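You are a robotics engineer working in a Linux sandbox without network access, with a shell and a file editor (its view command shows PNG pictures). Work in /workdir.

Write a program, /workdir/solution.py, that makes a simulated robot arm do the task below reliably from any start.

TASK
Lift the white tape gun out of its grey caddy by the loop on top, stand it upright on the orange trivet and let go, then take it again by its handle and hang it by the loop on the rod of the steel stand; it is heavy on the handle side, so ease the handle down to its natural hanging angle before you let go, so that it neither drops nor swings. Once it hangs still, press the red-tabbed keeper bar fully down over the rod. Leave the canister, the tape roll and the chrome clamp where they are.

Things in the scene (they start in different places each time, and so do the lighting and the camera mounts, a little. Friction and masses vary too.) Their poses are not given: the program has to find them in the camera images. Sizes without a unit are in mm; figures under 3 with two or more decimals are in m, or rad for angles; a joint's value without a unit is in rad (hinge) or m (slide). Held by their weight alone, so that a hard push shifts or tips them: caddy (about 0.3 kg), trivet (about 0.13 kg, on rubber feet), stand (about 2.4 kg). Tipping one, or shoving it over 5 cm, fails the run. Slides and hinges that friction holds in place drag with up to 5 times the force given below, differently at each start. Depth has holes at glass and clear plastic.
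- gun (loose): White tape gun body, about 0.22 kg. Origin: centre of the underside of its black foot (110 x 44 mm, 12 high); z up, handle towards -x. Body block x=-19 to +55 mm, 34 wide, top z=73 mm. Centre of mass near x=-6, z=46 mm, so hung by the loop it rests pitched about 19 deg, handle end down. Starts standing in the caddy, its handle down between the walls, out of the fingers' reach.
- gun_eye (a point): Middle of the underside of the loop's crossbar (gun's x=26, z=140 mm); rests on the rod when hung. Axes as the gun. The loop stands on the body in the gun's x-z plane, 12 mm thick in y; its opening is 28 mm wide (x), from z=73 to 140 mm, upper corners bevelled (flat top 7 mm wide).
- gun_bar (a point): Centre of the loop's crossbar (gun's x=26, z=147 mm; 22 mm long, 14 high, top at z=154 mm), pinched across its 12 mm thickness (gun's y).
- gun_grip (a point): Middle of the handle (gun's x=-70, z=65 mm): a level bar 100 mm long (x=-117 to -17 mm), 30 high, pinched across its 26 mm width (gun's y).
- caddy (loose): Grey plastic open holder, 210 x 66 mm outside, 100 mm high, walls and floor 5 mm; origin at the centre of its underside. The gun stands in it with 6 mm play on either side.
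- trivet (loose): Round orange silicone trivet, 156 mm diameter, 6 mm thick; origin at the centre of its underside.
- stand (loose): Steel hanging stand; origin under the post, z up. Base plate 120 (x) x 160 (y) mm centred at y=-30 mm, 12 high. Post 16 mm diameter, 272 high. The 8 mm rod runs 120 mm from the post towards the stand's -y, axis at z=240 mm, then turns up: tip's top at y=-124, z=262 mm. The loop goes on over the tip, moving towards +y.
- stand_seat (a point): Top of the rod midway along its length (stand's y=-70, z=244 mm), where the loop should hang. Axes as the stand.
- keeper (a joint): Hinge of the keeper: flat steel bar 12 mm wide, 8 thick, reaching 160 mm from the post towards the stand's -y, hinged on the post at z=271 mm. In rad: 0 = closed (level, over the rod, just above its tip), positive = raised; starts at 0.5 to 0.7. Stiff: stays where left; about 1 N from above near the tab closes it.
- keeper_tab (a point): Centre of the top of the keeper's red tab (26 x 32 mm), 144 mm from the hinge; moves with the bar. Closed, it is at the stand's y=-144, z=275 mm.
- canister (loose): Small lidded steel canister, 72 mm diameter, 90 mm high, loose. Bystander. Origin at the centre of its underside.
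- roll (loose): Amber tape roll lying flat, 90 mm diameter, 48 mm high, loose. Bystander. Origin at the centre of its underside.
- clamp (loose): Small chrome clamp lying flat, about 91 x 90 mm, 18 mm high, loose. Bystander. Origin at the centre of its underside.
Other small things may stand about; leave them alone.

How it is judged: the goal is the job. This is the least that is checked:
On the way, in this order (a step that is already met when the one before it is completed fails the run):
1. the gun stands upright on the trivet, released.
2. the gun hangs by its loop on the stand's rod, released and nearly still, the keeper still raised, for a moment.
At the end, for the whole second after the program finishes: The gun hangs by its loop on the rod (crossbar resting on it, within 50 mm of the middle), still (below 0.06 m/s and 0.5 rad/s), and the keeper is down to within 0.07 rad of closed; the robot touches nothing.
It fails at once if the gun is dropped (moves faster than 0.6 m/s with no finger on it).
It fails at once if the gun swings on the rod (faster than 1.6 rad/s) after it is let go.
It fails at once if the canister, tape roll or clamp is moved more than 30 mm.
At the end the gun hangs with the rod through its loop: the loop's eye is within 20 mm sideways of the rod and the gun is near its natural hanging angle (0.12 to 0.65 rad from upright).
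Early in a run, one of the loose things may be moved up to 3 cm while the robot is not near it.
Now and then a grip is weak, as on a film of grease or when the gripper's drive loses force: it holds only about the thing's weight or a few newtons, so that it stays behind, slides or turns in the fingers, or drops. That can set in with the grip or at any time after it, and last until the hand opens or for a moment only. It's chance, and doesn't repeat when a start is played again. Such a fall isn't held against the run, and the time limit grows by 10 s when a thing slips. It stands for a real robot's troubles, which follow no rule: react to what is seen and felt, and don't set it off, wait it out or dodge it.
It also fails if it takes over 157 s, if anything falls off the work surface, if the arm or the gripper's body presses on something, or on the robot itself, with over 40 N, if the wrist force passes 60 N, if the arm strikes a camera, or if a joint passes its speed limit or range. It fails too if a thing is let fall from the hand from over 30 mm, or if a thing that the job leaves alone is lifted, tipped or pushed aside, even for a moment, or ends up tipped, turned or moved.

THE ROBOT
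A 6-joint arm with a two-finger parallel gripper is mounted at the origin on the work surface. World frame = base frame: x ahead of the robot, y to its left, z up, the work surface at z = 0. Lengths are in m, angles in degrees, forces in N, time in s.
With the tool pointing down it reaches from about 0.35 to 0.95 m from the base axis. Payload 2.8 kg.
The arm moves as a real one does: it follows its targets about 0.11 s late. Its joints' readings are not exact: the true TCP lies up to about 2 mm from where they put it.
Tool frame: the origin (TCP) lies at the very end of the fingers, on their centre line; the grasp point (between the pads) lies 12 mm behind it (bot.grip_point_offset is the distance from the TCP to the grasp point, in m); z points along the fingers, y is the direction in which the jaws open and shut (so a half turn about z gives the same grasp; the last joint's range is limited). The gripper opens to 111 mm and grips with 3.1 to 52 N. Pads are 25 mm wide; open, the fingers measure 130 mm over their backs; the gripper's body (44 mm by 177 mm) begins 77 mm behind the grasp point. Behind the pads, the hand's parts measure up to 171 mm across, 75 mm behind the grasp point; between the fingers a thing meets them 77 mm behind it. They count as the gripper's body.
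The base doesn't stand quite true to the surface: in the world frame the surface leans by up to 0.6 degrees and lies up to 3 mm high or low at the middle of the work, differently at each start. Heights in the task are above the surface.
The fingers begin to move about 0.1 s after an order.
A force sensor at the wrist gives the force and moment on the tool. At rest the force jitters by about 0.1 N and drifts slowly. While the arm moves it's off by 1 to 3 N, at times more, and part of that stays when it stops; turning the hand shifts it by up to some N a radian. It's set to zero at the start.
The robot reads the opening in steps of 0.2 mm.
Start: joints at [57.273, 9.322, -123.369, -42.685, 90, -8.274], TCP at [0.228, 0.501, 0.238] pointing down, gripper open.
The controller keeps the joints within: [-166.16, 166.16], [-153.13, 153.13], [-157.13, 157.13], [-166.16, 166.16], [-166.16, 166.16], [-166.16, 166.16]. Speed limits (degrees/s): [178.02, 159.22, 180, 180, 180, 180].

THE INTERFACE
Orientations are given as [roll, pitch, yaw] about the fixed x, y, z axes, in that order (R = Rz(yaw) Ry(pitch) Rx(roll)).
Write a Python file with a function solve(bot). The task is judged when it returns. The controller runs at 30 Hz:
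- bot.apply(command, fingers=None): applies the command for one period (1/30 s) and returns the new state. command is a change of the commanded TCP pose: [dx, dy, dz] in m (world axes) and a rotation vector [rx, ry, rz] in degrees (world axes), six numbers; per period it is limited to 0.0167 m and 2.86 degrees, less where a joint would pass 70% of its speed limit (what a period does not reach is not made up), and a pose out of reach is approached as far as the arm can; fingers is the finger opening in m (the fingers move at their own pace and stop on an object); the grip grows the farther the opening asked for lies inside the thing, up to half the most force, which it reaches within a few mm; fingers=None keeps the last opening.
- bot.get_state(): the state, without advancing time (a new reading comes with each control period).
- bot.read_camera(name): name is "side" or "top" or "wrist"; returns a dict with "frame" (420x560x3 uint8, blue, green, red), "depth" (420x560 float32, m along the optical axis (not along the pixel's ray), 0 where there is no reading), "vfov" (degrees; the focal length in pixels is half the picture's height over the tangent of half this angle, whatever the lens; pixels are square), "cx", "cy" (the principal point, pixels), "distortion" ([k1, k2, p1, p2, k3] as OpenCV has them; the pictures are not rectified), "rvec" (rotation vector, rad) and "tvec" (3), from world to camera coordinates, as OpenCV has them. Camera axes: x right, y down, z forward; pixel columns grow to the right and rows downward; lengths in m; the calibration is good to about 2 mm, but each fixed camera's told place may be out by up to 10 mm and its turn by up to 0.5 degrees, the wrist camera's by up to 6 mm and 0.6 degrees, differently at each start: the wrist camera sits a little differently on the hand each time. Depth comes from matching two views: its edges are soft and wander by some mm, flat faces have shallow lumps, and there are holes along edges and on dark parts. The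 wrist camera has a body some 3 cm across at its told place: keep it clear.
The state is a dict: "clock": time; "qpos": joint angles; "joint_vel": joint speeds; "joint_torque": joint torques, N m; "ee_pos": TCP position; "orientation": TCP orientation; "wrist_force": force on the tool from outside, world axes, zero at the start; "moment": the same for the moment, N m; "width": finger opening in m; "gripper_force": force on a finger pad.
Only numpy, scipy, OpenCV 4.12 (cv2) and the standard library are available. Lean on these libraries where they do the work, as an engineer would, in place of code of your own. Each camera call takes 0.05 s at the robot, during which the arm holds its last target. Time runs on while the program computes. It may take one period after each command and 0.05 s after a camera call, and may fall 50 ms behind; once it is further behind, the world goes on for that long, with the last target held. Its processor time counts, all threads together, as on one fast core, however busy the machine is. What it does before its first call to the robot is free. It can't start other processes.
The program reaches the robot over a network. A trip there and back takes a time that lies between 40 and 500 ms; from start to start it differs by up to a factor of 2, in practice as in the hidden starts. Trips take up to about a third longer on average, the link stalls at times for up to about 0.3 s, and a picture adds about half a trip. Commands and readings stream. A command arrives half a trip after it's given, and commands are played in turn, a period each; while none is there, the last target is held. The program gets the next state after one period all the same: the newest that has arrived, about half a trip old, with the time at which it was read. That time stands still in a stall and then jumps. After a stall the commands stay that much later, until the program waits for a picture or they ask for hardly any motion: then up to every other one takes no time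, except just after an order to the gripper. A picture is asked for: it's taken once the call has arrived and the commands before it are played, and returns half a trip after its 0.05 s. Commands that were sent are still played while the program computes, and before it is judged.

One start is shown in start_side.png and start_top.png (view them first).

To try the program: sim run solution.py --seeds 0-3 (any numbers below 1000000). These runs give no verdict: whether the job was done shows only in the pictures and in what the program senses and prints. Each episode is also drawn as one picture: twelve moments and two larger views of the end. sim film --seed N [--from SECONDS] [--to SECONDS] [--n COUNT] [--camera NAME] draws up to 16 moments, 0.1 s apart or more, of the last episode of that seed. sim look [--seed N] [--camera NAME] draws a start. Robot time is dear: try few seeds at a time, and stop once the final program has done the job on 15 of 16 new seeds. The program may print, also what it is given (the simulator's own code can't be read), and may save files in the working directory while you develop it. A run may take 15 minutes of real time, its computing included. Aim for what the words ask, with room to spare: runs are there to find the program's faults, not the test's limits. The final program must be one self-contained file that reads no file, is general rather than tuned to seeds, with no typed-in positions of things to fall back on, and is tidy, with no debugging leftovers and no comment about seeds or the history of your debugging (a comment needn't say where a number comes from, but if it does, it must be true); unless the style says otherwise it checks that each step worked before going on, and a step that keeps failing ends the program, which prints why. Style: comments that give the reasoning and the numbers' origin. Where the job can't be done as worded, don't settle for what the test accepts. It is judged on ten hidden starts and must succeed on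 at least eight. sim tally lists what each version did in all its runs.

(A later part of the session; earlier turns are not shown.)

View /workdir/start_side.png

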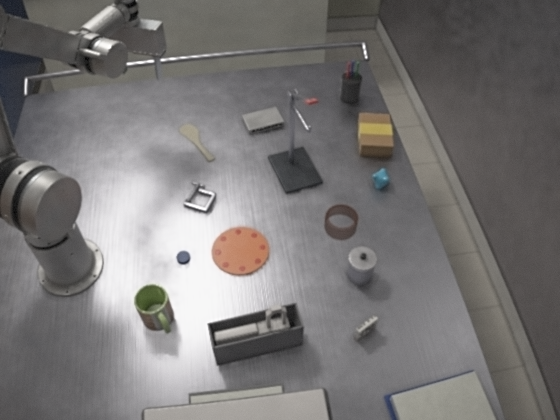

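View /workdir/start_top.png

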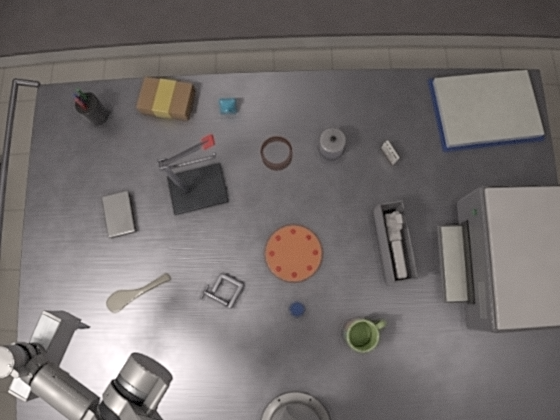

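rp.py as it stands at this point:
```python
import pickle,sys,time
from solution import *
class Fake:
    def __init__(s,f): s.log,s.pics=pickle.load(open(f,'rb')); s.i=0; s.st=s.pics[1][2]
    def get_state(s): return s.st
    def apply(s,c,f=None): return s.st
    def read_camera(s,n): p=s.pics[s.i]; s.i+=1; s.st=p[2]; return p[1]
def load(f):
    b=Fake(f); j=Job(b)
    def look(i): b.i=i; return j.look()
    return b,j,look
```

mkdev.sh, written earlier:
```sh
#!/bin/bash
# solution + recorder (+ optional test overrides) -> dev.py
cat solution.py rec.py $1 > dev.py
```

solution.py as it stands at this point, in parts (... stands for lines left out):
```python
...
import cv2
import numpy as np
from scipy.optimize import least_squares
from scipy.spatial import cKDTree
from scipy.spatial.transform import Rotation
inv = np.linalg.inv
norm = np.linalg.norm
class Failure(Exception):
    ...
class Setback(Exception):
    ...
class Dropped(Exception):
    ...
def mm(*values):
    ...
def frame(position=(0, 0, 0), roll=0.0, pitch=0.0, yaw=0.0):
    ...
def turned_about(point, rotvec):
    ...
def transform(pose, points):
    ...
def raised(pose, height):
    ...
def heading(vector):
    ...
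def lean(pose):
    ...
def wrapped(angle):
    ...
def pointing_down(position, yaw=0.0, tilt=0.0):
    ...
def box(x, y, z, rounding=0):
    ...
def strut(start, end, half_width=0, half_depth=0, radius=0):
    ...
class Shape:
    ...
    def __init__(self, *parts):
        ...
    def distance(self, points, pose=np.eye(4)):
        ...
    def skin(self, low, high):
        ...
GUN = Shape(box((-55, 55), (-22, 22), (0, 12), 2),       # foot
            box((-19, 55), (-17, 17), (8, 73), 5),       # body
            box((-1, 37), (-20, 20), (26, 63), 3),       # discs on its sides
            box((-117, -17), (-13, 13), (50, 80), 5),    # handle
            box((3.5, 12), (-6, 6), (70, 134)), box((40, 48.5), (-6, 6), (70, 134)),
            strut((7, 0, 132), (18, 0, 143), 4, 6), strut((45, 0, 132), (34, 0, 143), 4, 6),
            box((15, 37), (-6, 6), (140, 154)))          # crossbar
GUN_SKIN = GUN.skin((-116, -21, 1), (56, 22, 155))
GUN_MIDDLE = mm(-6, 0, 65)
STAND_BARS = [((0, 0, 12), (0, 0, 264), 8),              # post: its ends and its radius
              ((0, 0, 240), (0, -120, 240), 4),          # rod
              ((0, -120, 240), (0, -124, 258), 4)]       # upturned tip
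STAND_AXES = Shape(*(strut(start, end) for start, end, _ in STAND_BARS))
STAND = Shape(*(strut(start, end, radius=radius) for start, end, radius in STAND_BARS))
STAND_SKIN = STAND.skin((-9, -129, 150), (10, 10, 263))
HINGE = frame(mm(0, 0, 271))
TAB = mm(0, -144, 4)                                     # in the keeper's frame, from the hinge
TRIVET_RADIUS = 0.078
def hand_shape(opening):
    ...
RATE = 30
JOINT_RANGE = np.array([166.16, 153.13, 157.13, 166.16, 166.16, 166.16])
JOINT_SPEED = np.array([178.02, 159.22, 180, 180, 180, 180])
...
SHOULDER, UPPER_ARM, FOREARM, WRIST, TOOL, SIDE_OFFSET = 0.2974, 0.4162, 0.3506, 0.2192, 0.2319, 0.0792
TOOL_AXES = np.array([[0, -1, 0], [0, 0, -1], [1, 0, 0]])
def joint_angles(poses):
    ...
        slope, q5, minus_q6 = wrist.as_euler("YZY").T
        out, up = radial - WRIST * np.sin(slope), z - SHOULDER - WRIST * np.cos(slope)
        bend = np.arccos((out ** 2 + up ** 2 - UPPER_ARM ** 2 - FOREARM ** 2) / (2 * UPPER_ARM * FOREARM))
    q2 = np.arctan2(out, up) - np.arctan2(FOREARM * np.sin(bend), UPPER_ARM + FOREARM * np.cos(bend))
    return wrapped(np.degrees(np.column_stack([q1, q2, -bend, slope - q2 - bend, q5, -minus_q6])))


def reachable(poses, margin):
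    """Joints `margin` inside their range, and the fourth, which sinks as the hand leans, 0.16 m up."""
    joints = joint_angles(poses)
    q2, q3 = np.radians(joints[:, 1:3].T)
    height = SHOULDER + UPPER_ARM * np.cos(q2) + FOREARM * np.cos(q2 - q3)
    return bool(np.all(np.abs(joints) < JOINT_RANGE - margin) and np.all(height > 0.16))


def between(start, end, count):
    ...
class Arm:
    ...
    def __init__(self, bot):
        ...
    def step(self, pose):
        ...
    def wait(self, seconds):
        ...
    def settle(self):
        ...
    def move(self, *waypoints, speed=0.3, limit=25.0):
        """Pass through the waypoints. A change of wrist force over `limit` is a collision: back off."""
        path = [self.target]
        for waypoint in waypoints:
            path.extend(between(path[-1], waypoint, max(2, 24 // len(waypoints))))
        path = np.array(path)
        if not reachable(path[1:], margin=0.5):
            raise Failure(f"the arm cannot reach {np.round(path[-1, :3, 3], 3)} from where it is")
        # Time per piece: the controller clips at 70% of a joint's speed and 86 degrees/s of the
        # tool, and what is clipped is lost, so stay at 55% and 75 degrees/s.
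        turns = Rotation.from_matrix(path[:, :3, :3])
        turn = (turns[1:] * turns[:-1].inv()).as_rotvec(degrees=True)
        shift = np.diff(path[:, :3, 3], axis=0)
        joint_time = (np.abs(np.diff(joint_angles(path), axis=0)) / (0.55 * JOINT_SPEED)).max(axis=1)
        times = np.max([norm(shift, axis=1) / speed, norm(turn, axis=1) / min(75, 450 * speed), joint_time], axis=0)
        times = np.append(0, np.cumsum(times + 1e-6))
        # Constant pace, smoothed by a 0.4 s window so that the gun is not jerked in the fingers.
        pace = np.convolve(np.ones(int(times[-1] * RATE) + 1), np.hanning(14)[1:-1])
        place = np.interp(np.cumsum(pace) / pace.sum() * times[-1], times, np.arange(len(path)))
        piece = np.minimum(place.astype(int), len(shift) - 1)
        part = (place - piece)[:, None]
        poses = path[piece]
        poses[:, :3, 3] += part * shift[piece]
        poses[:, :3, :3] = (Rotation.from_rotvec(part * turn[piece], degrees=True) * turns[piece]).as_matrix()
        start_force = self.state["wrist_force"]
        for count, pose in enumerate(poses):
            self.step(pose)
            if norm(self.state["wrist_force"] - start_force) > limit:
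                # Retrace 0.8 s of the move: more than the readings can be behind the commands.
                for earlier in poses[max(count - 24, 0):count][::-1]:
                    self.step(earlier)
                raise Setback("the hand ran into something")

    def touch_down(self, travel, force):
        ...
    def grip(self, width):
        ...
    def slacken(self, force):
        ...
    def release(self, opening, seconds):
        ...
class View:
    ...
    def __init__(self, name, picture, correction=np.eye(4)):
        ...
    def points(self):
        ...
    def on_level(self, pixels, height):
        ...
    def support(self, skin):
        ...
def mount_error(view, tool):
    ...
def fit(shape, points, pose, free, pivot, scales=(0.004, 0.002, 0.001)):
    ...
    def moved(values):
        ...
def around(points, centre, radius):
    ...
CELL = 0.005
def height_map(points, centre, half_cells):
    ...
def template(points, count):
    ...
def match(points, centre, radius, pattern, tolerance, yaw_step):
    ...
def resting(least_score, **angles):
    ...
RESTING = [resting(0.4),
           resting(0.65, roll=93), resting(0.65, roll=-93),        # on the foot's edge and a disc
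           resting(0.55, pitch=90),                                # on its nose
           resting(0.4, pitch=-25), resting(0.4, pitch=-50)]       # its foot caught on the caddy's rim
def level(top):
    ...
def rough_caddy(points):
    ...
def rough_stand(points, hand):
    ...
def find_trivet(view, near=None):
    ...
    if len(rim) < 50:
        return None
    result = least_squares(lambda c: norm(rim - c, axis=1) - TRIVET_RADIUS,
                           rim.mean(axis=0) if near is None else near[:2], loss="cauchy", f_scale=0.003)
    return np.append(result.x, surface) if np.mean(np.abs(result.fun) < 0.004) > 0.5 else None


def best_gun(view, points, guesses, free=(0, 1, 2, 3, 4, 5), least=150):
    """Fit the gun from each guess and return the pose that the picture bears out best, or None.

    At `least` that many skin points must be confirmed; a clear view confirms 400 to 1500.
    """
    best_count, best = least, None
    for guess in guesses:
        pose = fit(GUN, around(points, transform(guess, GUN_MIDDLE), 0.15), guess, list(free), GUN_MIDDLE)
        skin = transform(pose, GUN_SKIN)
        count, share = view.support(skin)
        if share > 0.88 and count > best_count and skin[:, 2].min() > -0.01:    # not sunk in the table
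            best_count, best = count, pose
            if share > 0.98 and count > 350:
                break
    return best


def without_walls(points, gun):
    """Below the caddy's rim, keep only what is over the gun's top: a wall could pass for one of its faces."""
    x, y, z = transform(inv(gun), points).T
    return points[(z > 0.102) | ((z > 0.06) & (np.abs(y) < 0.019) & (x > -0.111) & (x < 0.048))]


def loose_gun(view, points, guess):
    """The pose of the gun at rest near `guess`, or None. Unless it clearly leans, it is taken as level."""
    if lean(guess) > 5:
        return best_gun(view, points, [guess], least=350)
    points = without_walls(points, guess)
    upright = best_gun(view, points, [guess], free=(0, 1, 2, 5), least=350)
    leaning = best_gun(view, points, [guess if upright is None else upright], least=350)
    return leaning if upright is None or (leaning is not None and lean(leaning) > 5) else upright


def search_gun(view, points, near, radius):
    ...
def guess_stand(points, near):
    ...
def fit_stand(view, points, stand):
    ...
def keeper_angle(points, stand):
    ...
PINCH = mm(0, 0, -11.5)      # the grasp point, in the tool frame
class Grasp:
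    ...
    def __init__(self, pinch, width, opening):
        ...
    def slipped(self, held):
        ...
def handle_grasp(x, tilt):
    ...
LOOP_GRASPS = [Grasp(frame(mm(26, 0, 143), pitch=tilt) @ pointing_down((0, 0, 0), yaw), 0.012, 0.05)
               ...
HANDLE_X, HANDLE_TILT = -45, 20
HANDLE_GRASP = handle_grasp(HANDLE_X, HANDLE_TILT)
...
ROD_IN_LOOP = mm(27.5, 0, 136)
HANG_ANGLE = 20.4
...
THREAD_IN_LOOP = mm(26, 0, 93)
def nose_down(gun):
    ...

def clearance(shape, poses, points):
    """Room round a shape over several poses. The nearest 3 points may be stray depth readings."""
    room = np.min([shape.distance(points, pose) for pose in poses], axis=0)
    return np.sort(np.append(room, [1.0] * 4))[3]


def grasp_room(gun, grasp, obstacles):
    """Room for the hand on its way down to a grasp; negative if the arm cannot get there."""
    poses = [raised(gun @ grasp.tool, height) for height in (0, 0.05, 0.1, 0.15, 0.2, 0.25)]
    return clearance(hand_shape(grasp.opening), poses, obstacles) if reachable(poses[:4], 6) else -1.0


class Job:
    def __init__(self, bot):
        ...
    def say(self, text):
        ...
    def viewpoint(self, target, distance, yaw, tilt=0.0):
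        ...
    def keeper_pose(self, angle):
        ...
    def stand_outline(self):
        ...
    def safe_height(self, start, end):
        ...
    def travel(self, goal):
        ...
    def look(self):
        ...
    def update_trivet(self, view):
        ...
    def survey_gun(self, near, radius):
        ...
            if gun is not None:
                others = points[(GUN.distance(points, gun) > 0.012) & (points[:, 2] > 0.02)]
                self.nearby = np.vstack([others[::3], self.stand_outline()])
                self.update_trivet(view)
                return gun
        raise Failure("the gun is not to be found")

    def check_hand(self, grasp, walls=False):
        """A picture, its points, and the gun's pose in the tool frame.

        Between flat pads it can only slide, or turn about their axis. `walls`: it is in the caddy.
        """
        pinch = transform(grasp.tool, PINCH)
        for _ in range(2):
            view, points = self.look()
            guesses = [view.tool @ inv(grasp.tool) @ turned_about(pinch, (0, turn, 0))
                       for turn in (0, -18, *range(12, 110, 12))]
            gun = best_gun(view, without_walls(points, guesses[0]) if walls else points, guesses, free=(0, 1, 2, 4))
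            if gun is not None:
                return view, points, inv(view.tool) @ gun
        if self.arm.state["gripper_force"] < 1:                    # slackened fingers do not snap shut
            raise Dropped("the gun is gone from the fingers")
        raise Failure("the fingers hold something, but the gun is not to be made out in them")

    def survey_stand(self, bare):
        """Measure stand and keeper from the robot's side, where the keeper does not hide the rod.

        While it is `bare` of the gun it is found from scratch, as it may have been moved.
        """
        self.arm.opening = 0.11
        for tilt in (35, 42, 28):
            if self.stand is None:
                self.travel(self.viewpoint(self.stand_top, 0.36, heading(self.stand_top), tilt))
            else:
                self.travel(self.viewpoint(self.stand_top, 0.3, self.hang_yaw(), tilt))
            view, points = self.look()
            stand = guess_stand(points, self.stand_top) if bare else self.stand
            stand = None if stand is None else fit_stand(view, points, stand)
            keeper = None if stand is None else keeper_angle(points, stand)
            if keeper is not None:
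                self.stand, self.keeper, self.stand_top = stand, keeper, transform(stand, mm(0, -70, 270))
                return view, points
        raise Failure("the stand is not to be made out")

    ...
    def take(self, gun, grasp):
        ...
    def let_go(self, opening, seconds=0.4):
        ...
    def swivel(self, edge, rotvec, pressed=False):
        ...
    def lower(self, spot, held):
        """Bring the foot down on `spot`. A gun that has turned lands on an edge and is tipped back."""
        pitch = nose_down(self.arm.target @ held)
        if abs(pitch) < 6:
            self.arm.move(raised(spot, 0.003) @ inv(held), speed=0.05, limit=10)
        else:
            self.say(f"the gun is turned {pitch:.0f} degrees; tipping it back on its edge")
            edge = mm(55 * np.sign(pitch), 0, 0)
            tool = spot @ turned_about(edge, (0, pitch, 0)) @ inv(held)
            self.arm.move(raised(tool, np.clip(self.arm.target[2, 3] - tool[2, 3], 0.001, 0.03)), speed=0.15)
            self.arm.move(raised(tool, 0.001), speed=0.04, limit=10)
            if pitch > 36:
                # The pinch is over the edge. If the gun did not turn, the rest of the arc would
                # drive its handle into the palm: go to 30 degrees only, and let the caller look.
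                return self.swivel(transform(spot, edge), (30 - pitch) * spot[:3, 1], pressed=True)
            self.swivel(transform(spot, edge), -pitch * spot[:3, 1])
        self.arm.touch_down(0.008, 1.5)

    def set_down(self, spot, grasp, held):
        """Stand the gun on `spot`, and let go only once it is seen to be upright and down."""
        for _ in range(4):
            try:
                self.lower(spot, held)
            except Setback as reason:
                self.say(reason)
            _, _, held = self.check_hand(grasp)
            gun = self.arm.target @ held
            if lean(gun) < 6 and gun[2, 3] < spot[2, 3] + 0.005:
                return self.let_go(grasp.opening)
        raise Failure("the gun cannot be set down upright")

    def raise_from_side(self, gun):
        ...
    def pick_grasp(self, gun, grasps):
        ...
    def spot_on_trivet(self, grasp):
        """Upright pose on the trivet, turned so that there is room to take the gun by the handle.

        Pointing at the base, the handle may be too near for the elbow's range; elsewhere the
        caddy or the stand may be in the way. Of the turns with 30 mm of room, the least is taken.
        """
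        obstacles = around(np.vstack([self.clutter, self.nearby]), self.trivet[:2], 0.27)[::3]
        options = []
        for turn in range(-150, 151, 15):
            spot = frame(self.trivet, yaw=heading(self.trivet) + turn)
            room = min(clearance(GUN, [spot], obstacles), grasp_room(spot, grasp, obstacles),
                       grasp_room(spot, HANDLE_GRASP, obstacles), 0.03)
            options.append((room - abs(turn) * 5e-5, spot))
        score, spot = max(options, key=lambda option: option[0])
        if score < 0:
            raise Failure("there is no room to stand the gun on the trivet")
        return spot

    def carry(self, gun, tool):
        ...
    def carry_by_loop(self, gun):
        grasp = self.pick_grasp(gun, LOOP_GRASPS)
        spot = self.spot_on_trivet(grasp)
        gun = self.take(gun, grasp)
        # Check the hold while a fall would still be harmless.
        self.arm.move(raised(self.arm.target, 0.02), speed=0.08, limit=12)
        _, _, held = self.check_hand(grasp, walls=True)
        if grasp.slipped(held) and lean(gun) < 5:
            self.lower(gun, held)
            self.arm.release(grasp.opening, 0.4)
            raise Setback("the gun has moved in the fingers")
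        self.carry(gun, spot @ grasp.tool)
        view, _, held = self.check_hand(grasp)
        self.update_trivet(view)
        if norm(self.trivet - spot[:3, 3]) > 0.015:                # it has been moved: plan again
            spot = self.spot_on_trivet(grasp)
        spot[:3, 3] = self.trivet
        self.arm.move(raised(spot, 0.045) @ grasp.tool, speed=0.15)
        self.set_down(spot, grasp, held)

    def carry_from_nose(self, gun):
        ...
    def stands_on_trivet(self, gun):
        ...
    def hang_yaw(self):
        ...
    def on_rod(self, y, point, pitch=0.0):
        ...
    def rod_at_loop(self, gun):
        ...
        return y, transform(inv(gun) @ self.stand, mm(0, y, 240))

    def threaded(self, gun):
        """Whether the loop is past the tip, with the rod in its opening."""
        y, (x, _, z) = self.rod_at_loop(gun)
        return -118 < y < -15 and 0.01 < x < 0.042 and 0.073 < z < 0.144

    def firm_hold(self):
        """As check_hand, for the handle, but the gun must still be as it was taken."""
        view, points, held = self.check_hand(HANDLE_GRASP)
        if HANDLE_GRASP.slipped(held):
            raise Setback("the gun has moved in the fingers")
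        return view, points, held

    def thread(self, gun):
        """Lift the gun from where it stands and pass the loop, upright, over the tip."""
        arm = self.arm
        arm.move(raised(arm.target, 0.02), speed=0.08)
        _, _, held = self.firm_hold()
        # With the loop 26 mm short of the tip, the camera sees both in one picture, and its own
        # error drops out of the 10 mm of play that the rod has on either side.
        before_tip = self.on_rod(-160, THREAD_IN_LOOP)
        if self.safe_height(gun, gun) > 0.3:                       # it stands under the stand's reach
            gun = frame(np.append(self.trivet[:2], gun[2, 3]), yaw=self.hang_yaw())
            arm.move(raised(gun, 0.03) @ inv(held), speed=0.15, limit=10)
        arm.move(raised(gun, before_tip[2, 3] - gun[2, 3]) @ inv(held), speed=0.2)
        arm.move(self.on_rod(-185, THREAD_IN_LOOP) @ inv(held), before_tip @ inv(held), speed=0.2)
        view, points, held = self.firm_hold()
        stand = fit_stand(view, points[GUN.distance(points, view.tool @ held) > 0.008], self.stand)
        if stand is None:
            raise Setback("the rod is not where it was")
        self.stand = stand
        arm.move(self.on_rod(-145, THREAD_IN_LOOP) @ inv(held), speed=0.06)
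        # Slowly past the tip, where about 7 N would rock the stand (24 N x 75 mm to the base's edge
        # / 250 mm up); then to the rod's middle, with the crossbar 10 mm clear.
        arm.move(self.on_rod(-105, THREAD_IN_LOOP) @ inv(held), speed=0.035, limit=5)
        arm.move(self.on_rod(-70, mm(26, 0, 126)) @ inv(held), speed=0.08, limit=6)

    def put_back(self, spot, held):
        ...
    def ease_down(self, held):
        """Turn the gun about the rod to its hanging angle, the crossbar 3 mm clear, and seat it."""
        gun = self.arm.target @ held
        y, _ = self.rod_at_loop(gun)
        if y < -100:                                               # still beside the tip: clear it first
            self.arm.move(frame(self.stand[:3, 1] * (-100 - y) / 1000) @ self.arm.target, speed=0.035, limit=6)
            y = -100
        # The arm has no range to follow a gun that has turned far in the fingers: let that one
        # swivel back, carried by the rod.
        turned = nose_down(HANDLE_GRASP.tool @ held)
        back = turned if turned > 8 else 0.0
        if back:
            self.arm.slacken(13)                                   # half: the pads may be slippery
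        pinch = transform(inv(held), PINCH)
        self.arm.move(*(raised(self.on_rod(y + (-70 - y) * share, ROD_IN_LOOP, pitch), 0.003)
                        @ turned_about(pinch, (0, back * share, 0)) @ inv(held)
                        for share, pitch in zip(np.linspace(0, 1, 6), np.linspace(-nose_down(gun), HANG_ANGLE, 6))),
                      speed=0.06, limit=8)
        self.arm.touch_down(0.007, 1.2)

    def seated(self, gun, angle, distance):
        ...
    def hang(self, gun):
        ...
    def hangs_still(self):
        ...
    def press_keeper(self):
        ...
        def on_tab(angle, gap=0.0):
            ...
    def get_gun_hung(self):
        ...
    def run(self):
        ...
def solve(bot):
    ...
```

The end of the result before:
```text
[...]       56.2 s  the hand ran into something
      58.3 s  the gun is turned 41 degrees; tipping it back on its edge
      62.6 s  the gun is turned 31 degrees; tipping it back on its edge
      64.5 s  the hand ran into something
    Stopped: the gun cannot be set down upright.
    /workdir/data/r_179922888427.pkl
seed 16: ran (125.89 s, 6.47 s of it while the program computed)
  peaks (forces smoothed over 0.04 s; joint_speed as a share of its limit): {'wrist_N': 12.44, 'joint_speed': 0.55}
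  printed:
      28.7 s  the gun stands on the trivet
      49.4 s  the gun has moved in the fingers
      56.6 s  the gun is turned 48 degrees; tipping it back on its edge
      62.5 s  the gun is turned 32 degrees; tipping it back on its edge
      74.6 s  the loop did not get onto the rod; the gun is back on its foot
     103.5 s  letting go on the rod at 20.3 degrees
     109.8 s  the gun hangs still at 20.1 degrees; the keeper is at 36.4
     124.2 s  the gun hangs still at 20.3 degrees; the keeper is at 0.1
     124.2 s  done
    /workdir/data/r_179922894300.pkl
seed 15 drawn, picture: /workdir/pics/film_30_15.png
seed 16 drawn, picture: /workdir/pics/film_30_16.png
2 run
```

```bash
cd /workdir; python3 - <<'E'
s=open('solution.py').read()
def sub(a,b):
    global s
    assert a in s,a
    s=s.replace(a,b)
sub('''                return self.swivel(transform(spot, edge), (30 - pitch) * spot[:3, 1], pressed=True)
''','''                self.swivel(transform(spot, edge), (30 - pitch) * spot[:3, 1], pressed=True)
                self.arm.move(raised(self.arm.target, 0.002))      # take the pressure off again
                return
''')
sub('''upright and down."""
        for _ in range(4):''','''upright and down."""
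        for _ in range(5):''')
open('solution.py','w').write(s)
E
./mkdev.sh tf.py; sim run dev.py --seeds 15; sim run solution.py --seeds 100-107
```

```text
seed 15: ran (16.57 s, 1.94 s of it while the program computed)
  peaks (forces smoothed over 0.04 s; joint_speed as a share of its limit): {'wrist_N': 3.44, 'joint_speed': 0.28}
  printed:
    Stopped: the fingers hold something, but the gun is not to be made out in them.
    /workdir/data/r_179922899364.pkl
seed 15 drawn, picture: /workdir/pics/film_31_15.png
1 run
seed 100: ran (90.18 s, 2.38 s of it while the program computed)
  peaks (forces smoothed over 0.04 s; joint_speed as a share of its limit): {'wrist_N': 11.91, 'joint_speed': 0.55}
  printed:
      27.1 s  the gun stands on the trivet
      69.0 s  letting go on the rod at 20.5 degrees
      75.3 s  the gun hangs still at 20.5 degrees; the keeper is at 33.2
      88.5 s  the gun hangs still at 20.7 degrees; the keeper is at 0.1
      88.5 s  done
seed 101: ran (70.73 s, 0.78 s of it while the program computed)
  peaks (forces smoothed over 0.04 s; joint_speed as a share of its limit): {'wrist_N': 13.28, 'joint_speed': 0.54}
  printed:
      27.4 s  the gun stands on the trivet
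      51.4 s  letting go on the rod at 20.5 degrees
      57.2 s  the gun hangs still at 20.5 degrees; the keeper is at 40.6
      69.0 s  the gun hangs still at 20.6 degrees; the keeper is at 0.5
      69.0 s  done
seed 102: ran (79.65 s, 2.67 s of it while the program computed)
  peaks (forces smoothed over 0.04 s; joint_speed as a share of its limit): {'wrist_N': 13.41, 'joint_speed': 0.54}
  printed:
      32.6 s  the gun stands on the trivet
      57.9 s  letting go on the rod at 20.5 degrees
      64.6 s  the gun hangs still at 21.2 degrees; the keeper is at 34.7
      77.8 s  the gun hangs still at 20.9 degrees; the keeper is at 0.5
      77.8 s  done
seed 103: ran (100.0 s, 1.6 s of it while the program computed)
  peaks (forces smoothed over 0.04 s; joint_speed as a share of its limit): {'wrist_N': 15.2, 'joint_speed': 0.55}
  printed:
      31.1 s  the gun stands on the trivet
      77.9 s  letting go on the rod at 20.2 degrees
      84.7 s  the gun hangs still at 20.9 degrees; the keeper is at 28.9
      98.1 s  the gun hangs still at 20.9 degrees; the keeper is at 0.3
      98.1 s  done
seed 104: ran (41.1 s, 2.42 s of it while the program computed)
  peaks (forces smoothed over 0.04 s; joint_speed as a share of its limit): {'wrist_N': 9.05, 'joint_speed': 0.47}
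  printed:
      27.4 s  the gun stands on the trivet
    Stopped: the fingers hold something, but the gun is not to be made out in them.
seed 105: ran (66.19 s, 1.01 s of it while the program computed)
  peaks (forces smoothed over 0.04 s; joint_speed as a share of its limit): {'wrist_N': 12.74, 'joint_speed': 0.55}
  printed:
      25.4 s  the gun stands on the trivet
      46.8 s  letting go on the rod at 20.3 degrees
      52.7 s  the gun hangs still at 20.4 degrees; the keeper is at 33.6
      64.6 s  the gun hangs still at 20.5 degrees; the keeper is at 0.3
      64.6 s  done
seed 106: ran (76.04 s, 3.77 s of it while the program computed)
  peaks (forces smoothed over 0.04 s; joint_speed as a share of its limit): {'wrist_N': 11.98, 'joint_speed': 0.54}
  printed:
      28.4 s  the gun stands on the trivet
      54.0 s  letting go on the rod at 20.3 degrees
      61.1 s  the gun hangs still at 21.0 degrees; the keeper is at 37.9
      74.3 s  the gun hangs still at 21.0 degrees; the keeper is at 0.1
      74.3 s  done
seed 107: ran (68.96 s, 0.81 s of it while the program computed)
  peaks (forces smoothed over 0.04 s; joint_speed as a share of its limit): {'wrist_N': 13.21, 'joint_speed': 0.55}
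  printed:
      26.6 s  the gun stands on the trivet
      49.2 s  letting go on the rod at 20.3 degrees
      54.9 s  the gun hangs still at 20.8 degrees; the keeper is at 32.2
      67.3 s  the gun hangs still at 20.9 degrees; the keeper is at 0.2
      67.3 s  done
seed 100 drawn, picture: /workdir/pics/film_39_100.png
seed 101 drawn, picture: /workdir/pics/film_39_101.png
seed 102 drawn, picture: /workdir/pics/film_39_102.png
seed 103 drawn, picture: /workdir/pics/film_39_103.png
seed 104 drawn, picture: /workdir/pics/film_39_104.png
seed 105 drawn, picture: /workdir/pics/film_39_105.png
seed 106 drawn, picture: /workdir/pics/film_39_106.png
seed 107 drawn, picture: /workdir/pics/film_39_107.png
8 run
```

```bash
cd /workdir; ./mkdev.sh; sim run dev.py --seeds 103-104; cat > t13.py <<'E'
from rp import *
f=sys.argv[1]; G=[LOOP_GRASPS[0],HANDLE_GRASP][int(sys.argv[2])]
b,j,look=load(f); ims=[]
for i in map(int,sys.argv[3:]):
    v,P=look(i); g0=v.tool@inv(G.tool)
    for name,Q in (('walls',without_walls(P,g0)),('all',P)):
        g=fit(GUN,around(Q,transform(g0,GUN_MIDDLE),0.15),g0,[0,1,2,4],GUN_MIDDLE); h=inv(g0)@g
        print(i,name,(transform(h,transform(G.tool,PINCH))-transform(G.tool,PINCH)).round(4),round(nose_down(h),1),v.support(transform(g,GUN_SKIN)),v.support(transform(g0,GUN_SKIN)),transform(g,GUN_SKIN)[:,2].min())
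    im=b.pics[i][1]['frame'].copy(); L=transform(inv(v.camera),transform(g,GUN_SKIN)); px=cv2.projectPoints(L,np.zeros(3),np.zeros(3),*v.lens)[0][:,0]
    nearest = cv2.erode(np.where(v.valid, v.depth, 9).astype(np.float32), np.ones((9, 9), np.uint8))
    for p,z in zip(px,L[:,2]):
        c,r=p.round().astype(int)
        if 0<=r<420 and 0<=c<560 and v.valid[r,c] and nearest[r,c]>z+0.008: im[r,c]=(0,0,255)
    d=cv2.applyColorMap(np.clip(v.depth*700,0,255).astype('u1'),cv2.COLORMAP_TURBO); ims.append(np.vstack([im,d]))
cv2.imwrite('m.png',np.hstack(ims))
E
python3 t13.py data/r_179922899364.pkl 0 5 6
```

View /workdir/m.png

View /workdir/pics/film_39_104.png

```text
seed 103: ran (72.04 s, 1.5 s of it while the program computed)
  peaks (forces smoothed over 0.04 s; joint_speed as a share of its limit): {'wrist_N': 16.46, 'joint_speed': 0.46}
  printed:
      30.4 s  the gun stands on the trivet
    Stopped: the arm cannot reach [0.615 0.233 0.14 ] from where it is.
    /workdir/data/r_179922931534.pkl
seed 104: ran (68.73 s, 1.81 s of it while the program computed)
  peaks (forces smoothed over 0.04 s; joint_speed as a share of its limit): {'wrist_N': 12.08, 'joint_speed': 0.55}
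  printed:
      26.7 s  the gun stands on the trivet
      48.8 s  letting go on the rod at 20.5 degrees
      54.4 s  the gun hangs still at 20.4 degrees; the keeper is at 36.8
      67.1 s  the gun hangs still at 20.6 degrees; the keeper is at 0.3
      67.1 s  done
    /workdir/data/r_179922931397.pkl
seed 103 drawn, picture: /workdir/pics/film_41_103.png
seed 104 drawn, picture: /workdir/pics/film_41_104.png
2 run
5 walls [ 0.0054 -0.0022 -0.0074] 15.1 (np.int64(208), np.float64(0.5621621621621622)) (np.int64(302), np.float64(0.49427168576104746)) 0.012443521537751813
5 all [-0.0013 -0.0067  0.0099] -0.7 (np.int64(264), np.float64(0.3433029908972692)) (np.int64(302), np.float64(0.49427168576104746)) 0.030496682415367245
6 walls [ 0.0051 -0.0024 -0.0063] 13.7 (np.int64(211), np.float64(0.5452196382428941)) (np.int64(298), np.float64(0.5111492281303602)) 0.012396214058507046
6 all [-0.0017 -0.0071  0.0108] -0.9 (np.int64(263), np.float64(0.3460526315789474)) (np.int64(298), np.float64(0.5111492281303602)) 0.030307869460845894
```

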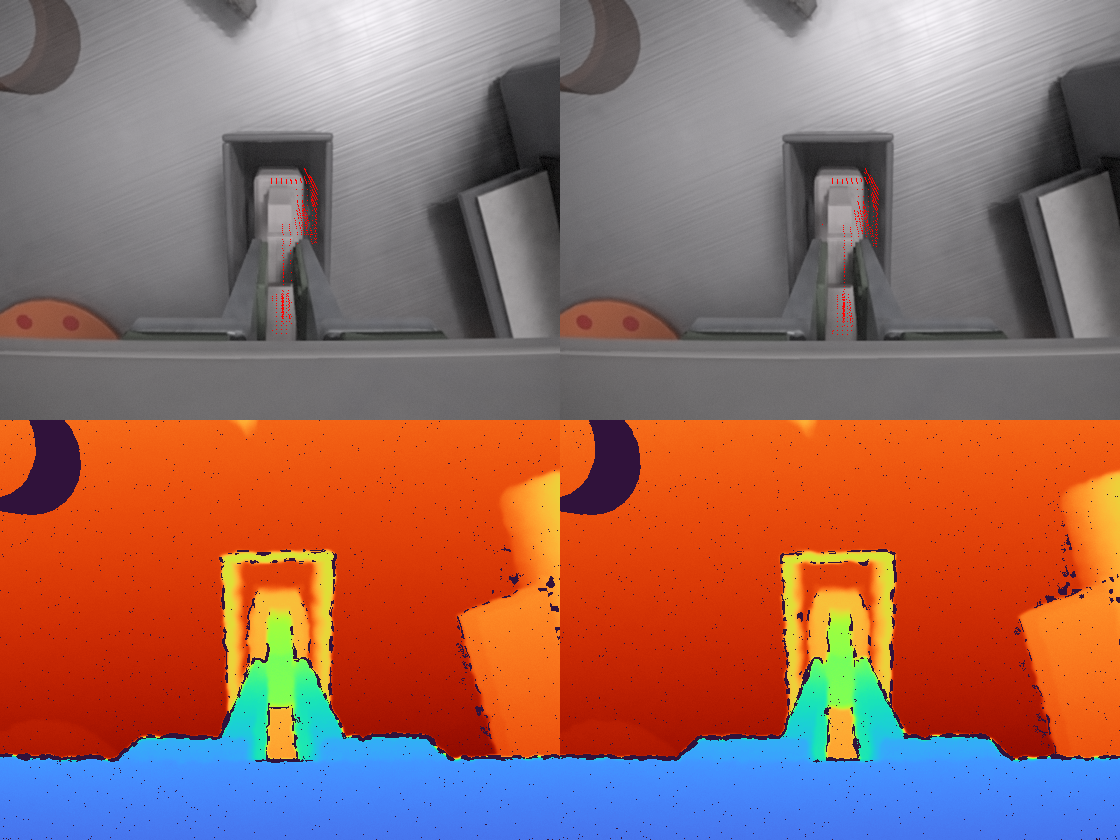

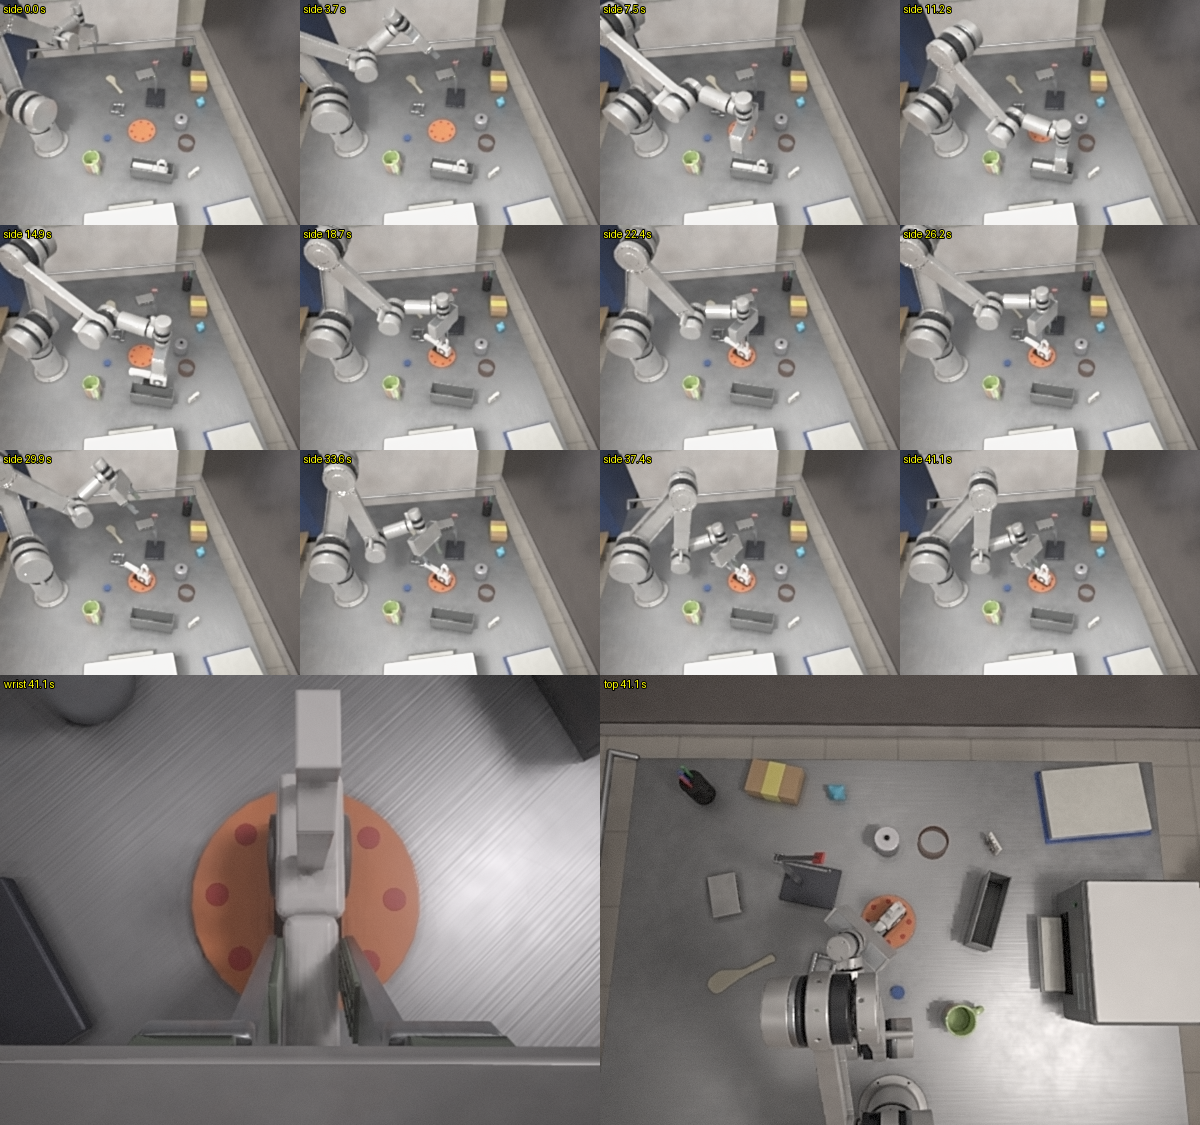

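```bash
cd /workdir; cat > t14.py <<'E'
from rp import *
b,j,look=load('data/r_179922931534.pkl')
v,P=look(2); j.stand=fit_stand(v,P,guess_stand(P,j.stand_top)); j.keeper=keeper_angle(P,j.stand); print(j.stand[:3,3],heading(j.stand[:,0]),j.trivet)
for i in range(3,len(b.pics)):
    v,P=look(i); st=b.pics[i][2]; print(i,round(st['clock'],1),v.tool[:3,3].round(3),round(st['width'],3),st['qpos'].round())
    if st['width']>0.1 and v.camera[2,3]>0.43 and lean(v.tool)>175 and i>4:
        gun=search_gun(v,P,j.trivet,0.14); o=P[(GUN.distance(P,gun)>0.012)&(P[:,2]>0.02)]; N=np.vstack([o[::3],j.stand_outline()])
        poses=[raised(gun @ HANDLE_GRASP.tool, h) for h in (0, 0.05, 0.1, 0.15)]
        print('   ',gun[:3,3],heading(gun[:,0]),lean(gun),grasp_room(gun,HANDLE_GRASP,N),joint_angles(poses).round(1)[:,2])
    if 0.02<st['width']<0.03:
        g=best_gun(v,P,[v.tool@inv(HANDLE_GRASP.tool)],free=(0,1,2,4)); print('    held',nose_down(HANDLE_GRASP.tool@inv(v.tool)@g))
for more in (0,2,4,8):
    q=np.radians(joint_angles(j.on_rod(-70,ROD_IN_LOOP,20.4)@handle_grasp(-45,20+more).tool)[0]); print(more,np.degrees(q).round(),SHOULDER+UPPER_ARM*np.cos(q[1])+FOREARM*np.cos(q[1]-q[2]))
E
python3 t14.py
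```

```text
[ 0.64231954  0.27706562 -0.0044358 ] -7.206605983661641 [0.51639275 0.00838155 0.00378231]
3 8.2 [ 0.489 -0.302  0.289] 0.11 [ -40.    8. -116.  -33.   90.   -9.]
4 10.7 [ 0.537 -0.294  0.197] 0.11 [ -36.   21. -116.  -48.   90.  -52.]
5 15.2 [ 0.536 -0.294  0.155] 0.012 [ -36.   26. -118.  -54.   90.  -54.]
6 19.9 [ 0.541 -0.026  0.19 ] 0.012 [ -11.   15. -128.  -53.   90.   20.]
7 26.7 [ 0.54  -0.021  0.136] 0.012 [ -11.   23. -131.  -64.   90.   21.]
8 30.4 [ 0.528 -0.026  0.288] 0.11 [ -12.    2. -122.  -34.   90.   -9.]
    [ 0.5166298  -0.00953906  0.00478662] -31.573640204617224 0.0 0.11537692017825264 [-148.  -150.5 -151.1 -149.8]
9 32.6 [ 0.539 -0.024  0.196] 0.11 [ -11.   13. -128.  -51.   90.   21.]
10 37.0 [ 0.539 -0.021  0.157] 0.012 [ -11.   19. -130.  -60.   90.   21.]
11 40.6 [ 0.535 -0.027  0.188] 0.012 [ -11.   14. -129.  -53.   90.   35.]
12 47.6 [ 0.535 -0.026  0.136] 0.012 [ -11.   22. -132.  -65.   90.   35.]
13 51.4 [ 0.523 -0.029  0.287] 0.11 [ -12.    1. -123.  -34.   90.   -9.]
    [ 0.51529398 -0.00823909  0.00485181] -46.39924202429264 0.0 0.09556743774395575 [-146.  -147.9 -148.  -146.2]
14 54.5 [0.539 0.212 0.365] 0.11 [  20.    7. -134.  -83.   75.   23.]
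15 57.7 [0.488 0.024 0.167] 0.11 [   0.   24. -148.  -96.   76.   44.]
16 62.5 [0.491 0.021 0.078] 0.026 [  -0.   47. -147. -118.   76.   44.]
    held 0.1421973931694876
17 65.8 [0.57  0.151 0.198] 0.026 [   9.   26. -134.  -89.   84.   16.]
Traceback (most recent call last):
  File "/workdir/t14.py", line 11, in <module>
    g=best_gun(v,P,[v.tool@inv(HANDLE_GRASP.tool)],free=(0,1,2,4)); print('    held',nose_down(HANDLE_GRASP.tool@inv(v.tool)@g))
                                                                                               ~~~~~~~~~~~~~~~~~~~~~~~~~~~~~^~
ValueError: matmul: Input operand 1 does not have enough dimensions (has 0, gufunc core with signature (n?,k),(k,m?)->(n?,m?) requires 1)
```

```bash
cd /workdir; python3 t13.py data/r_179922931534.pkl 1 16 17 18; sed -i 's/^    if 0.02<st.*$/    if False:/' t14.py; python3 t14.py | tail -5
```

View /workdir/m.png

```text
16 walls [ 0.0005  0.0002 -0.0011] 0.2 (np.int64(554), np.float64(1.0)) (np.int64(585), np.float64(1.0)) 0.02622160283595223
16 all [ 0.0006 -0.0006 -0.001 ] 0.1 (np.int64(566), np.float64(1.0)) (np.int64(585), np.float64(1.0)) 0.02629185498610965
17 walls [-0.0079 -0.0013 -0.0018] 4.3 (np.int64(456), np.float64(0.7169811320754716)) (np.int64(509), np.float64(0.9024822695035462)) 0.1393413869538595
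17 all [-0.0079 -0.0011 -0.0019] 4.3 (np.int64(467), np.float64(0.7296875)) (np.int64(509), np.float64(0.9024822695035462)) 0.13923507092594184
18 walls [-0.0078 -0.0009 -0.002 ] 4.1 (np.int64(491), np.float64(0.7577160493827161)) (np.int64(517), np.float64(0.9070175438596492)) 0.11197408230444486
18 all [-0.0079 -0.001  -0.0018] 4.3 (np.int64(479), np.float64(0.7567140600315956)) (np.int64(517), np.float64(0.9070175438596492)) 0.11211475739157933
18 70.1 [0.584 0.238 0.165] 0.026 [  19.   37. -128.  -97.   79.   25.]
0 [  18.   57. -127. -131.   74.   20.] 0.17514260249249175
2 [  18.   59. -126. -134.   73.   20.] 0.16437383288101792
4 [  19.   61. -125. -137.   72.   19.] 0.15352461250484095
8 [  19.   64. -124. -143.   71.   18.] 0.13163278496029973
```

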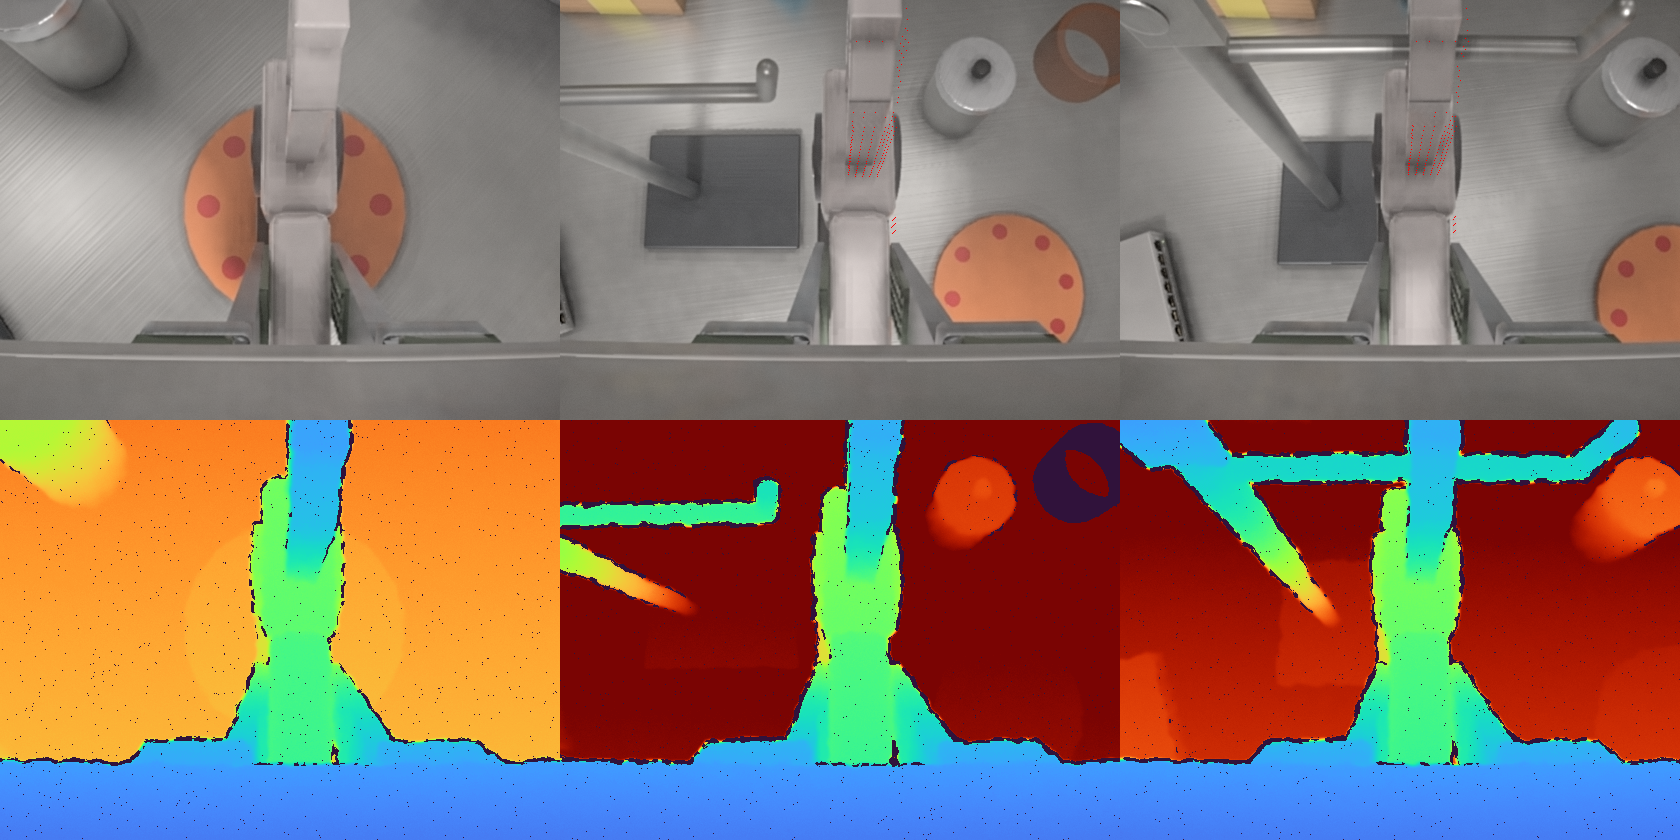

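```bash
cd /workdir; python3 - <<'E'
s=open('solution.py').read()
def sub(a,b):
    global s
    assert a in s,a
    s=s.replace(a,b)
def rep(a,b,new):
    global s
    i=s.index(a); j=s.index(b,i) if b else len(s); s=s[:i]+new+s[j:]
rep("def reachable(","    joints = joint_angles(poses)",'''def reachable(poses, margin, floor=0.16):
    """Joints `margin` inside their range, and the fourth, which sinks as the hand leans, above `floor`.

    Its housing looks about 60 mm in radius, so 0.16 m clears things 100 mm high.
    """
''')
sub("np.all(height > 0.16)","np.all(height > floor)")
sub("reachable(path[1:], margin=0.5)","reachable(path[1:], margin=0.5, floor=0.11)")
sub("def grasp_room(gun, grasp, obstacles):","def grasp_room(gun, grasp, obstacles, margin=3):")
sub("reachable(poses[:4], 6)","reachable(poses[:4], margin)")
sub('''            room = min(clearance(GUN, [spot], obstacles), grasp_room(spot, grasp, obstacles),
                       grasp_room(spot, HANDLE_GRASP, obstacles), 0.03)''','''            # 8 degrees of joint range in hand, so that it still does if the gun lands a little off.
            room = min(0.03, clearance(GUN, [spot], obstacles),
                       *(grasp_room(spot, each, obstacles, margin=8) for each in (grasp, HANDLE_GRASP)))''')
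sub("back = turned if turned > 8 else 0.0","back = turned if turned > 6 else 0.0")
rep("    best_count, best = least, None","def without_walls(",'''    best_score, best = 0, None
    for guess in guesses:
        pose = fit(GUN, around(points, transform(guess, GUN_MIDDLE), 0.15), guess, list(free), GUN_MIDDLE)
        skin = transform(pose, GUN_SKIN)
        count, share = view.support(skin)
        if count < least or share < 0.88 or skin[:, 2].min() < -0.01:      # the last: sunk in the table
            continue
        if share > 0.97 and count > 300:
            return pose
        if count * share ** 4 > best_score:       # points seen through tell more than points confirmed
            best_score, best = count * share ** 4, pose
    return best


''')
rep("    def check_hand(","    def survey_stand(",'''    def check_hand(self, grasp, walls=False, low=False):
        """A picture, its points, and the gun's pose in the tool frame.

        Between flat pads it can only slide down or turn about their axis, and a fit finds it from
        about 8 mm and 6 degrees away. `walls`: it may be in the caddy. `low`: it is at most 20 mm up.
        """
        pinch = transform(grasp.tool, PINCH)
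        slips = [(turn, slide) for slide in (0, 0.01, 0.02) for turn in (0, 10, -10, -18)]
        slips += [(turn, slide) for slide in (0.002, 0.014) for turn in range(22, 110, 12)]
        for _ in range(2):
            view, points = self.look()
            unmoved = view.tool @ inv(grasp.tool)
            guesses = [raised(unmoved @ turned_about(pinch, (0, turn, 0)), -slide) for turn, slide in slips]
            gun = best_gun(view, points, guesses, free=(0, 1, 2, 4), walls=walls)
            if gun is not None:
                return view, points, inv(view.tool) @ gun
        if low or self.arm.state["gripper_force"] < 1:             # slackened fingers do not snap shut
            raise Dropped("the gun is no longer properly in the fingers")
        raise Failure("the fingers hold something, but the gun is not to be made out in them")

''')
# walls are cropped per guess
rep("def without_walls(","def loose_gun(","")
sub("def best_gun(view, points, guesses, free=(0, 1, 2, 3, 4, 5), least=150):",'''def without_walls(points, gun):
    """Below the caddy's rim, keep only what is over the gun's top: a wall could pass for one of its faces."""
    x, y, z = transform(inv(gun), points).T
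    return points[(z > 0.102) | ((z > 0.06) & (np.abs(y) < 0.019) & (x > -0.111) & (x < 0.048))]


def best_gun(view, points, guesses, free=(0, 1, 2, 3, 4, 5), least=150, walls=False):''')
sub("        pose = fit(GUN, around(points, transform(guess, GUN_MIDDLE), 0.15), guess, list(free), GUN_MIDDLE)\n",
"        near = around(points, transform(guess, GUN_MIDDLE), 0.15)\n        pose = fit(GUN, without_walls(near, guess) if walls else near, guess, list(free), GUN_MIDDLE)\n")
sub("    points = without_walls(points, guess)\n","")
sub("free=(0, 1, 2, 5), least=350)","free=(0, 1, 2, 5), least=350, walls=True)")
sub("[guess if upright is None else upright], least=350)","[guess if upright is None else upright], least=350, walls=True)")
sub("self.check_hand(grasp, walls=True)","self.check_hand(grasp, walls=True, low=True)")
sub("    def firm_hold(self):","    def firm_hold(self, low=False):")
sub("        view, points, held = self.check_hand(HANDLE_GRASP)\n        if HANDLE","        view, points, held = self.check_hand(HANDLE_GRASP, low=low)\n        if HANDLE")
sub("        _, _, held = self.firm_hold()","        _, _, held = self.firm_hold(low=True)")
open('solution.py','w').write(s)
E
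cat > t15.py <<'E'
from rp import *
import glob
# replay every recorded in-hand picture through check_hand
for f in sorted(glob.glob('data/r_*'))[4:]:
    try: b,j,look=load(f)
    except Failure: continue
    out=[]; first=True
    for i,(n,p,st) in enumerate(b.pics):
        if i<2 or st['gripper_force']<1 or st['width']>0.03: continue
        G=LOOP_GRASPS[0] if st['width']<0.02 else HANDLE_GRASP
        v,_=look(i); walls=G is LOOP_GRASPS[0] and v.tool[1,3]<-0.15
        b.i=i; b.pics.append(b.pics[i]); t=time.process_time()
        try:
            h=j.check_hand(G,walls=walls)[2]; sl=(transform(inv(h),PINCH)-transform(G.tool,PINCH))*1e3
            if b.i>i+1: out.append('MISS%d'%i)
            elif G.slipped(h) or time.process_time()-t>0.6: out.append('%d:%s(%.0f,%.0f,%.0f°,%.1fs)'%(i,'S' if G.slipped(h) else '',sl[0],sl[2],nose_down(G.tool@h),time.process_time()-t))
            else: out.append('.')
        except Exception as e: out.append('MISS%d'%i)
        b.pics.pop()
    print(f[-10:-4],' '.join(out))
E
OMP_NUM_THREADS=1 OPENBLAS_NUM_THREADS=1 python3 t15.py
```

```text
658912 . . . 15:S(-13,1,-5°,1.0s)
675400 . . . . . .
675608 . . . . . .
675615 . . . . . .
676173 . . . . . .
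676386 
685015 . . . . . .
710750 5:S(1,4,-8°,0.1s) 6:S(0,4,-2°,0.1s) . 11:S(7,3,42°,1.4s) 12:S(-1,3,42°,1.8s) 13:S(-1,3,42°,1.3s) . . 19:S(-0,4,6°,0.2s) 20:S(-1,4,6°,0.2s) 21:S(-1,4,6°,0.2s) . . . 28:S(0,2,11°,0.1s) .
719130 
728551 . . . . . .
743980 . . . . . . . . .
752538 . . . . . .
800492 . . . 13:S(-25,3,76°,2.4s) 14:S(-25,3,75°,1.9s) 15:S(-24,3,78°,2.1s) 16:S(-23,4,75°,2.4s)
817848 . . . 13:S(-25,3,32°,2.8s) 14:S(-24,3,19°,2.7s) 15:S(-22,4,-16°,0.1s) . . . . .
825459 . . . .
836947 . . . .
852037 . . . 13:S(-25,3,37°,2.8s) 14:S(-16,3,43°,1.9s) 15:S(-21,1,33°,1.9s) MISS16 . . . .
874924 . . . . 12:S(-4,9,96°,2.5s) 13:S(-4,10,96°,2.6s) 14:S(-4,10,96°,2.6s) 15:S(-4,10,96°,2.5s) 16:S(-4,10,98°,2.3s) 17:S(-3,9,93°,2.5s) 18:S(-3,10,94°,2.5s) 19:S(-3,9,95°,2.6s)
888427 . . . . 12:S(-3,8,89°,2.7s) 13:S(-3,8,89°,2.7s) 14:S(-3,8,89°,2.5s) 15:S(2,2,71°,3.0s) 16:S(-20,2,70°,2.8s) 17:S(2,2,71°,3.0s) 18:S(3,0,61°,3.2s) 19:S(3,0,61°,1.8s)
894300 . . . . 12:S(-1,8,78°,2.7s) 13:S(-1,8,78°,2.7s) 14:S(-1,8,78°,2.6s) MISS15 16:S(-1,8,78°,2.6s) 17:S(0,5,62°,1.8s) 18:S(1,5,30°,1.7s) . . . .
899364 5:S(-1,21,0°,0.5s) 6:S(-1,20,0°,0.3s)
931397 . . . . . . .
931534 . . . . . . . . .
```

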